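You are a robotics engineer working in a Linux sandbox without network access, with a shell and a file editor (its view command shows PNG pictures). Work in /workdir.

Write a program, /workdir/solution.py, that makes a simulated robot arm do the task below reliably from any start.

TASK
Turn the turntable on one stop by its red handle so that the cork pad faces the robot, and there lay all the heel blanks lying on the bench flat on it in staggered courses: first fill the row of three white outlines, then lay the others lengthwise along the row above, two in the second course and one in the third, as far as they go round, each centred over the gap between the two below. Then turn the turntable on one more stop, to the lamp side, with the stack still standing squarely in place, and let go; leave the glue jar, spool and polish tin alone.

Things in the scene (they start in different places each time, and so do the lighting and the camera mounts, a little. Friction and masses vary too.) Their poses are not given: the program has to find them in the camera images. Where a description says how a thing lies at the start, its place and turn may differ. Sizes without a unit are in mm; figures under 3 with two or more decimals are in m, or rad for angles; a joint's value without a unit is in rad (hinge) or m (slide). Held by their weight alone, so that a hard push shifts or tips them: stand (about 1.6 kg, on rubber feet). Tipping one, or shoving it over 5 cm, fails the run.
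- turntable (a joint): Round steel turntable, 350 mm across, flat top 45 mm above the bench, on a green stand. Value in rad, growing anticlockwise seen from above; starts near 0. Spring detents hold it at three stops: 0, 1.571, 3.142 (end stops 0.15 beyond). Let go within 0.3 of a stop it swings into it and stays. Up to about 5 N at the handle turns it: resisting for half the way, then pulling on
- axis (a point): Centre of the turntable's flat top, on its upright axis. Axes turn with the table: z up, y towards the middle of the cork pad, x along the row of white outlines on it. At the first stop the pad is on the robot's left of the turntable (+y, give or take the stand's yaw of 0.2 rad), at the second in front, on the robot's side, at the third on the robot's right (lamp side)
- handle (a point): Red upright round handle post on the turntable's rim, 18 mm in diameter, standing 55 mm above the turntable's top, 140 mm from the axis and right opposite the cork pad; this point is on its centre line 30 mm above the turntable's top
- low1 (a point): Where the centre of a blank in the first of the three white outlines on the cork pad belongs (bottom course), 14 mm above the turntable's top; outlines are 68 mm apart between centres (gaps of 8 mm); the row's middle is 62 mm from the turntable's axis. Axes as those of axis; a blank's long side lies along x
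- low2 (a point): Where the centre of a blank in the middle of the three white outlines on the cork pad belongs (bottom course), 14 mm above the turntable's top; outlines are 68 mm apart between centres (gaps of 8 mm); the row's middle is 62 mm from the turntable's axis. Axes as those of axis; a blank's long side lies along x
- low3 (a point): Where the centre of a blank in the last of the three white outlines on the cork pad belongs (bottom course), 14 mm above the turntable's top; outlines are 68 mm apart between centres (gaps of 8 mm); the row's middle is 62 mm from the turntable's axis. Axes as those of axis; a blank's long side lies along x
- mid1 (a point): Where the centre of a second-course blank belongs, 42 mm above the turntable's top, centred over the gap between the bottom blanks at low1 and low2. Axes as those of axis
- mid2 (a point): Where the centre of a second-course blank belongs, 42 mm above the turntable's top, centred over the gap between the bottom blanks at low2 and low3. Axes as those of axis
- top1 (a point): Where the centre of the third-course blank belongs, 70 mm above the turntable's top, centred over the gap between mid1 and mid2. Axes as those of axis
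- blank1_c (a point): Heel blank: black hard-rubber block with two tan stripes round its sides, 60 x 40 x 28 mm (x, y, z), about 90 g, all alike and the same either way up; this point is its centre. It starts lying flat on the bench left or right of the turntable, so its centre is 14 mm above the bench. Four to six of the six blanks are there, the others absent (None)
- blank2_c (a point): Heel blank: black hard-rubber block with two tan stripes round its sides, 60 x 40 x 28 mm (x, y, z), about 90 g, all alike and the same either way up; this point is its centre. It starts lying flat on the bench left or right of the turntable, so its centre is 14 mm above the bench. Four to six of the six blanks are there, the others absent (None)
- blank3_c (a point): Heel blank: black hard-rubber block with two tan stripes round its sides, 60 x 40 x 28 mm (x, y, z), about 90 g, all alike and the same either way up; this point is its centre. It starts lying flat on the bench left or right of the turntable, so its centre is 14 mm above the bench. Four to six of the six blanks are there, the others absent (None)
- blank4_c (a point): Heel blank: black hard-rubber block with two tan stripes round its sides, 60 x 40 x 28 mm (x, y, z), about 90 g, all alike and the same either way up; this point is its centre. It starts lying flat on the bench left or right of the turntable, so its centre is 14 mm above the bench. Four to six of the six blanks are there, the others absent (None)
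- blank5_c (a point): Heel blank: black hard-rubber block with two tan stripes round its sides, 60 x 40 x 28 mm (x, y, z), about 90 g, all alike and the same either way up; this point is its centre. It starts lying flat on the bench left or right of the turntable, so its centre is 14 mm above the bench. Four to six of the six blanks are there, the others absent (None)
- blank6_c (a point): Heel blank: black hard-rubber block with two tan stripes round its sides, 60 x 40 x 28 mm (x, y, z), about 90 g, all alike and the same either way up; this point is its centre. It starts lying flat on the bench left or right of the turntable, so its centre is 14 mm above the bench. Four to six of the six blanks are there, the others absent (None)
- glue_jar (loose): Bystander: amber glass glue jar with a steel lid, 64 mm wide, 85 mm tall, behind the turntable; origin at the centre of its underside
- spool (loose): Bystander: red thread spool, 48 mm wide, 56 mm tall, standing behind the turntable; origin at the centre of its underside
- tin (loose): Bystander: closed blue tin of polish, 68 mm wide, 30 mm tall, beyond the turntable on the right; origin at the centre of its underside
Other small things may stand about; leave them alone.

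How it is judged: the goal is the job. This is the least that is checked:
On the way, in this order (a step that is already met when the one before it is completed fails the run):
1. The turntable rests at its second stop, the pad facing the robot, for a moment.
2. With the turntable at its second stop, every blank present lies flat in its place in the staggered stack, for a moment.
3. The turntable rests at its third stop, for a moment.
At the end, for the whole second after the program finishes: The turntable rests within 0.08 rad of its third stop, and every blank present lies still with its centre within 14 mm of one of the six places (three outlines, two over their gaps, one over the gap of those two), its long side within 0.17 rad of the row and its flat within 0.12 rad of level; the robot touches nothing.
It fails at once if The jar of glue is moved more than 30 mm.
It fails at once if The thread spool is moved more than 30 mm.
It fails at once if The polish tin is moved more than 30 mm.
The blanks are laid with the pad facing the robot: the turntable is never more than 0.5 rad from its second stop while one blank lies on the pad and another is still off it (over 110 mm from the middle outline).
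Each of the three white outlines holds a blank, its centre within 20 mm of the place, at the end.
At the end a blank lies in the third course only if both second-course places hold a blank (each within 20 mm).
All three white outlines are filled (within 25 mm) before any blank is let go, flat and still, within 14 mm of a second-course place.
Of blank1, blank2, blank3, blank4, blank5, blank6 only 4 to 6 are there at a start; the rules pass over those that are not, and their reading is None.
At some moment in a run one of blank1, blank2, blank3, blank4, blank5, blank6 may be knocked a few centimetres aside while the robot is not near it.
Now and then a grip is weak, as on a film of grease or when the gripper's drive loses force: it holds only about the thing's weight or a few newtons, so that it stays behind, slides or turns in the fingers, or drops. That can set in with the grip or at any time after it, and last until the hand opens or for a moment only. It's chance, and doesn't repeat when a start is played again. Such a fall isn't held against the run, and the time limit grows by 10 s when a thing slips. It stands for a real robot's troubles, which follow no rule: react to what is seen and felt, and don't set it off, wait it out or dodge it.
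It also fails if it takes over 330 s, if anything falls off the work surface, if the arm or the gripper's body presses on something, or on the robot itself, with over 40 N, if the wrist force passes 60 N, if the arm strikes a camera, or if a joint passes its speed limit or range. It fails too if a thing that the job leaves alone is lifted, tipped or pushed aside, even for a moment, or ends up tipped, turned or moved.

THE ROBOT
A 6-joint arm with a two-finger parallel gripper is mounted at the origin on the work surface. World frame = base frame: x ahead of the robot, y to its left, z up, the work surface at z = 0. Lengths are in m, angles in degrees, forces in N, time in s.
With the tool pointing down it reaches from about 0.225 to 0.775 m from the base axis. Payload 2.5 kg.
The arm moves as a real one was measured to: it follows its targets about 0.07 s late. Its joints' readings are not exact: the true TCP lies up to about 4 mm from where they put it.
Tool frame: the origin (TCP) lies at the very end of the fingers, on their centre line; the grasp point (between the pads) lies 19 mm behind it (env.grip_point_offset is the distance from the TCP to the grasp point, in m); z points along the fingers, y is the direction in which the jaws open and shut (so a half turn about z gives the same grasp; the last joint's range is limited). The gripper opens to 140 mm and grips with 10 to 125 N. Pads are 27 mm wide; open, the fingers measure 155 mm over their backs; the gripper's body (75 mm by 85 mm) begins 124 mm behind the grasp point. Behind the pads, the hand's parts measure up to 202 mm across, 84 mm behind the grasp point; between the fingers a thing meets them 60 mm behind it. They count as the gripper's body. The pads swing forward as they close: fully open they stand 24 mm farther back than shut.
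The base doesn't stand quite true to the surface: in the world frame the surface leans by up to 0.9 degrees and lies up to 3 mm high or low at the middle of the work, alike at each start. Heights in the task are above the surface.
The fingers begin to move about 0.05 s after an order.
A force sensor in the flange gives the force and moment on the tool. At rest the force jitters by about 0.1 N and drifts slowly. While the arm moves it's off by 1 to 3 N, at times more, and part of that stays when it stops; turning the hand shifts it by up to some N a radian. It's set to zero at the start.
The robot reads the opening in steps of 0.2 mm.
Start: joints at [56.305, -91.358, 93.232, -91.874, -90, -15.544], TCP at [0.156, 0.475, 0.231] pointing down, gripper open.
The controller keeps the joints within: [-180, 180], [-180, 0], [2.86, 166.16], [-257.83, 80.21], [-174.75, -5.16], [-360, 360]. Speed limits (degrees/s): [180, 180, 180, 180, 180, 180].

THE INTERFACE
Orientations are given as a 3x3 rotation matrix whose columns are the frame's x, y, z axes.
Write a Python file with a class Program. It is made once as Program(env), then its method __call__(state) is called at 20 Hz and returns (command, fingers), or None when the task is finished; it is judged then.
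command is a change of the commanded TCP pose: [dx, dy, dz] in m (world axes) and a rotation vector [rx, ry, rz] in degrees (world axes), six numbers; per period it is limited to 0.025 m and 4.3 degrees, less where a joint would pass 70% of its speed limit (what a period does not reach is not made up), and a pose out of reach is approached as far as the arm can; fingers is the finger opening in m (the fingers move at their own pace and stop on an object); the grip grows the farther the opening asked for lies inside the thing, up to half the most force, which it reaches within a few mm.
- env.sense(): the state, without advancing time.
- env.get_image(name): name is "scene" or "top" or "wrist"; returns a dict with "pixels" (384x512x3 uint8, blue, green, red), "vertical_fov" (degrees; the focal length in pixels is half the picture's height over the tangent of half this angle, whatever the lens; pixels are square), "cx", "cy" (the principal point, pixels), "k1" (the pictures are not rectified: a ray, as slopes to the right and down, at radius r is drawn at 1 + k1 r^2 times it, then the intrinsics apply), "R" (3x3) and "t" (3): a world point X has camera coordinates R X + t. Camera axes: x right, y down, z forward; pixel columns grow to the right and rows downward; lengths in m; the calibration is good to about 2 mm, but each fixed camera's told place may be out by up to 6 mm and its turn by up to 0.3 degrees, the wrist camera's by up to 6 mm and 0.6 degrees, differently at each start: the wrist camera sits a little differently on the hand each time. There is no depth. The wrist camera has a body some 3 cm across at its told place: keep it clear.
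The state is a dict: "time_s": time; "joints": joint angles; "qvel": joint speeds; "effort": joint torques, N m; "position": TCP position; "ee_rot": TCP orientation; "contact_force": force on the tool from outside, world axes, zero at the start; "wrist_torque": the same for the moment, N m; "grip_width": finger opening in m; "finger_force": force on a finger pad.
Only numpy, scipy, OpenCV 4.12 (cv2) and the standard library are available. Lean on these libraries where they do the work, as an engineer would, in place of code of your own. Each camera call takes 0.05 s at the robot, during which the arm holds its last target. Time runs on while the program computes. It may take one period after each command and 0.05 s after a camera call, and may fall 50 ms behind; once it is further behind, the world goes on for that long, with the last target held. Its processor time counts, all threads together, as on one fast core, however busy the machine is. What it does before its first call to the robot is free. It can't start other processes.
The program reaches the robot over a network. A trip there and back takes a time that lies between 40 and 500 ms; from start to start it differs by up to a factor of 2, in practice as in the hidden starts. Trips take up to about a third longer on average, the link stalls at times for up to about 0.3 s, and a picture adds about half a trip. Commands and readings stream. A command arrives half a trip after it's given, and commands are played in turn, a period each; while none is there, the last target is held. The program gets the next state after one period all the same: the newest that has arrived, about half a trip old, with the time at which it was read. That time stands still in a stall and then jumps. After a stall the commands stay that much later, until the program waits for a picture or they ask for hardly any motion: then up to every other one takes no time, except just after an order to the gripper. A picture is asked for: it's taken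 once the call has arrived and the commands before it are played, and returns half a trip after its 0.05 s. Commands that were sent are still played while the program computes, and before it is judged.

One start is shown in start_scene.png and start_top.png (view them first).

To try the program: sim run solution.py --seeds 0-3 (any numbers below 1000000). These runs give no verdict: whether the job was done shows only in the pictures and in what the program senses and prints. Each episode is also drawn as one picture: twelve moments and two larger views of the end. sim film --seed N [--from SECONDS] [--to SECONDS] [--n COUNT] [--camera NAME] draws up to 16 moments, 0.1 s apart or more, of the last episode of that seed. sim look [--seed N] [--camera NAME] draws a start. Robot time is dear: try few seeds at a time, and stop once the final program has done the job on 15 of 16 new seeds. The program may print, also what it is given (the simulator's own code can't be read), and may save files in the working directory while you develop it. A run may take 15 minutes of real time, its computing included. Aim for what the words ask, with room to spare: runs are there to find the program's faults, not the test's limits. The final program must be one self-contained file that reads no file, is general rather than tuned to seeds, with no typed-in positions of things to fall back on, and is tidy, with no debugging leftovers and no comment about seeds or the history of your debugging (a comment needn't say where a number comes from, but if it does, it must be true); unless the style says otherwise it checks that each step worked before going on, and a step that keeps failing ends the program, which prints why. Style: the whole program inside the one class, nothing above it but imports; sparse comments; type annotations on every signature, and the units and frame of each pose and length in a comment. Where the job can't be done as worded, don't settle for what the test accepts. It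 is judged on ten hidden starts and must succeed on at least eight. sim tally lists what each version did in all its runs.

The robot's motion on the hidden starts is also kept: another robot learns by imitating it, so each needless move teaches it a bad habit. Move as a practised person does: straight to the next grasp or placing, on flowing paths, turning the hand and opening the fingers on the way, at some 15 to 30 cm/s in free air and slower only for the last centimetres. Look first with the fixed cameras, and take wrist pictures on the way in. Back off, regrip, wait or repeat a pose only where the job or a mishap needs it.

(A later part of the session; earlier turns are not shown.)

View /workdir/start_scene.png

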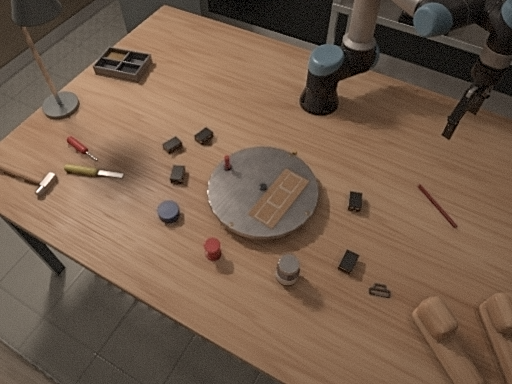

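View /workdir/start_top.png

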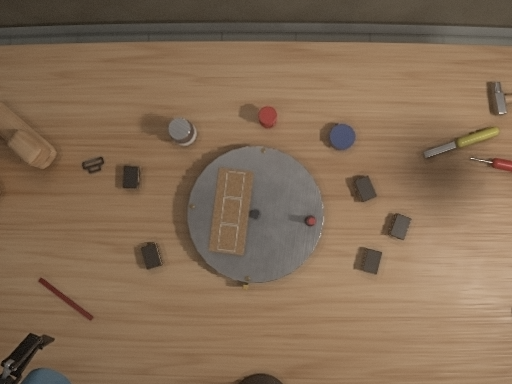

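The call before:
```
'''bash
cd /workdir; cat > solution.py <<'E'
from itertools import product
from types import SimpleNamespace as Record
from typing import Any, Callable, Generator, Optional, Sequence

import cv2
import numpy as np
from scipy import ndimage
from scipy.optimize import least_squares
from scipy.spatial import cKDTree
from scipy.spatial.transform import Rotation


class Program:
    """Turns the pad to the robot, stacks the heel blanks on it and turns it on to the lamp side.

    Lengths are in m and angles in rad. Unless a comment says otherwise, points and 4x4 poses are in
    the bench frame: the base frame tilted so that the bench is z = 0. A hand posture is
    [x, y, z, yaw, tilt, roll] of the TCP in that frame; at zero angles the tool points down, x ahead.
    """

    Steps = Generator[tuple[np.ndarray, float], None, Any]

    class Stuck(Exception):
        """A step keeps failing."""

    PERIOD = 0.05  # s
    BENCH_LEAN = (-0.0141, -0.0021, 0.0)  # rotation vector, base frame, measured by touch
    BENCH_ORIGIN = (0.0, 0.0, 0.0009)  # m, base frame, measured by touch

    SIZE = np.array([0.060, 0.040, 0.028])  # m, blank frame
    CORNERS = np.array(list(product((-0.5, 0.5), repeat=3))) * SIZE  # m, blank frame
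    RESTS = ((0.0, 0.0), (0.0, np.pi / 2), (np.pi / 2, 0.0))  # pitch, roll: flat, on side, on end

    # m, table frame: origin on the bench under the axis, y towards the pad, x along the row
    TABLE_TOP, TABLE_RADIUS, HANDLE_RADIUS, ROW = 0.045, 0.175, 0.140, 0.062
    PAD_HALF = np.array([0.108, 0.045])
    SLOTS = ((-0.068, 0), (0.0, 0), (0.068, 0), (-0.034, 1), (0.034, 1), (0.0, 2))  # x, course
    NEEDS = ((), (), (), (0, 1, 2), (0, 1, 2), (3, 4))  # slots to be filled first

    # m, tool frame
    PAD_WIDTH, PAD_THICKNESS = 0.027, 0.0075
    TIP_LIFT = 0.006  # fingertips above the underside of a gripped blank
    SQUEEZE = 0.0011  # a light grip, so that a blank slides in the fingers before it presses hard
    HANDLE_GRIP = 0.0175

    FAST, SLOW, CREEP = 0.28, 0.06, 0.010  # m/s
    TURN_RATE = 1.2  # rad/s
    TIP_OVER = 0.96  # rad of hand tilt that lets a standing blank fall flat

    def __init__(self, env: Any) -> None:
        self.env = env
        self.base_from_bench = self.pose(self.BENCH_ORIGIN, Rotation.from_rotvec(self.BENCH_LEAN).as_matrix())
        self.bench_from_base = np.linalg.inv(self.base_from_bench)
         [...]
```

View /workdir/dev/a.png

```text
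dev/s0.pkl 0.46 5 [0.583 0.008 1.736] [(array([0., 0., 0.]), np.float64(0.0029), np.int64(231), 236), (array([ 0.004, -0.012, -0.001]), np.float64(0.0067), np.int64(143), 149)]
    (0.77 2542 0.87) (0.97 2112 0.44) (0.98 2178 0.30) (0.97 2135 0.35) (0.97 2076 0.34) (0.95 1941 0.46) (0.61 454 0.84) (0.62 -333 0.49) (0.39 -548 0.72) (0.36 -679 0.75)
dev/s1.pkl 0.36 4 [ 0.513 -0.023  1.387] [(array([0., 0., 0.]), np.float64(-0.0006), np.int64(232), 235), (array([-0.009, -0.   ,  0.002]), np.float64(-0.008), np.int64(96), 109)]
    (0.82 2164 1.18) (0.98 2233 0.31) (0.97 2179 0.38) (0.97 2279 0.52) (0.97 2174 0.41) (0.83 2158 1.18) (0.48 -786 0.72) (0.36 -745 0.66)
dev/s10.pkl 0.36 5 [ 0.559 -0.012  1.43 ] [(array([0., 0., 0.]), np.float64(0.0039), np.int64(231), 235), (array([ 0.001,  0.004, -0.002]), np.float64(0.0034), np.int64(148), 150)]
    (0.82 2412 1.12) (0.98 2125 0.39) (0.97 2091 0.55) (0.97 2082 0.46) (0.96 1855 0.43) (0.94 1724 0.45) (0.36 -735 0.70) (0.79 2383 1.12) (0.32 -749 0.71)
dev/s11.pkl 0.47 5 [0.552 0.005 1.37 ] [(array([0., 0., 0.]), np.float64(0.0003), np.int64(232), 236), (array([ 0.003, -0.004,  0.005]), np.float64(0.0014), np.int64(149), 151)]
    (0.79 2388 1.03) (0.97 2211 0.52) (0.97 2185 0.38) (0.97 2178 0.42) (0.97 2171 0.33) (0.97 2163 0.39) (0.59 2 1.03) (0.78 2400 1.03) (0.35 -550 0.55) (0.56 1 1.05)
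dev/s2.pkl 0.41 5 [ 0.501 -0.015  1.415] [(array([0., 0., 0.]), np.float64(-0.0054), np.int64(231), 235), (array([-0.008,  0.005,  0.006]), np.float64(0.0046), np.int64(131), 140)]
    (0.97 2269 0.36) (0.97 2221 0.34) (0.97 2267 0.44) (0.97 2145 0.37) (0.83 2012 1.13) (0.98 2109 0.37) (0.83 1994 1.13) (0.36 -625 0.52) (0.29 -751 0.56) (0.42 -886 1.13)
dev/s3.pkl 0.35 5 [0.549 0.029 1.591] [(array([0., 0., 0.]), np.float64(-0.0009), np.int64(232), 235), (array([-0.001,  0.002,  0.005]), np.float64(0.0056), np.int64(145), 145)]
    (0.78 2555 0.93) (0.97 2272 0.37) (0.97 2227 0.34) (0.97 2204 0.33) (0.98 2227 0.35) (0.97 2153 0.38) (0.33 -867 0.61) (0.38 -1115 0.72) (0.77 2562 0.93)
dev/s4.pkl 0.43 6 [0.506 0.039 1.41 ] [(array([0., 0., 0.]), np.float64(0.0063), np.int64(232), 236), (array([-0.004, -0.006,  0.01 ]), np.float64(-0.0055), np.int64(109), 110)]
    (0.81 2482 0.96) (0.97 2161 0.40) (0.98 2214 0.36) (0.97 2124 0.48) (0.97 2107 0.50) (0.97 2160 0.39) (0.97 2115 0.39) (0.49 -750 0.67) (0.34 -789 0.67) (0.43 -956 1.19)
dev/s5.pkl 0.42 4 [ 0.498 -0.018  1.47 ] [(array([0., 0., 0.]), np.float64(0.0039), np.int64(229), 232), (array([-0.001, -0.007,  0.01 ]), np.float64(0.0001), np.int64(122), 124)]
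    (0.77 2573 0.78) (0.97 2193 0.56) (0.97 2217 0.40) (0.97 2216 0.48) (0.97 2114 0.46) (0.57 521 0.75) (0.53 -603 0.64) (0.63 365 0.76) (0.76 2568 0.78) (0.32 -895 0.62)
Traceback (most recent call last):
  File "/workdir/dev/off0.py", line 29, in <module>
    t=time.process_time(); p.survey_start(); t=time.process_time()-t
                           ~~~~~~~~~~~~~~^^
  File "/workdir/solution.py", line 699, in survey_start
    raise self.Stuck(f"only {self.count} blanks are to be seen")
solution.Program.Stuck: only 3 blanks are to be seen
```

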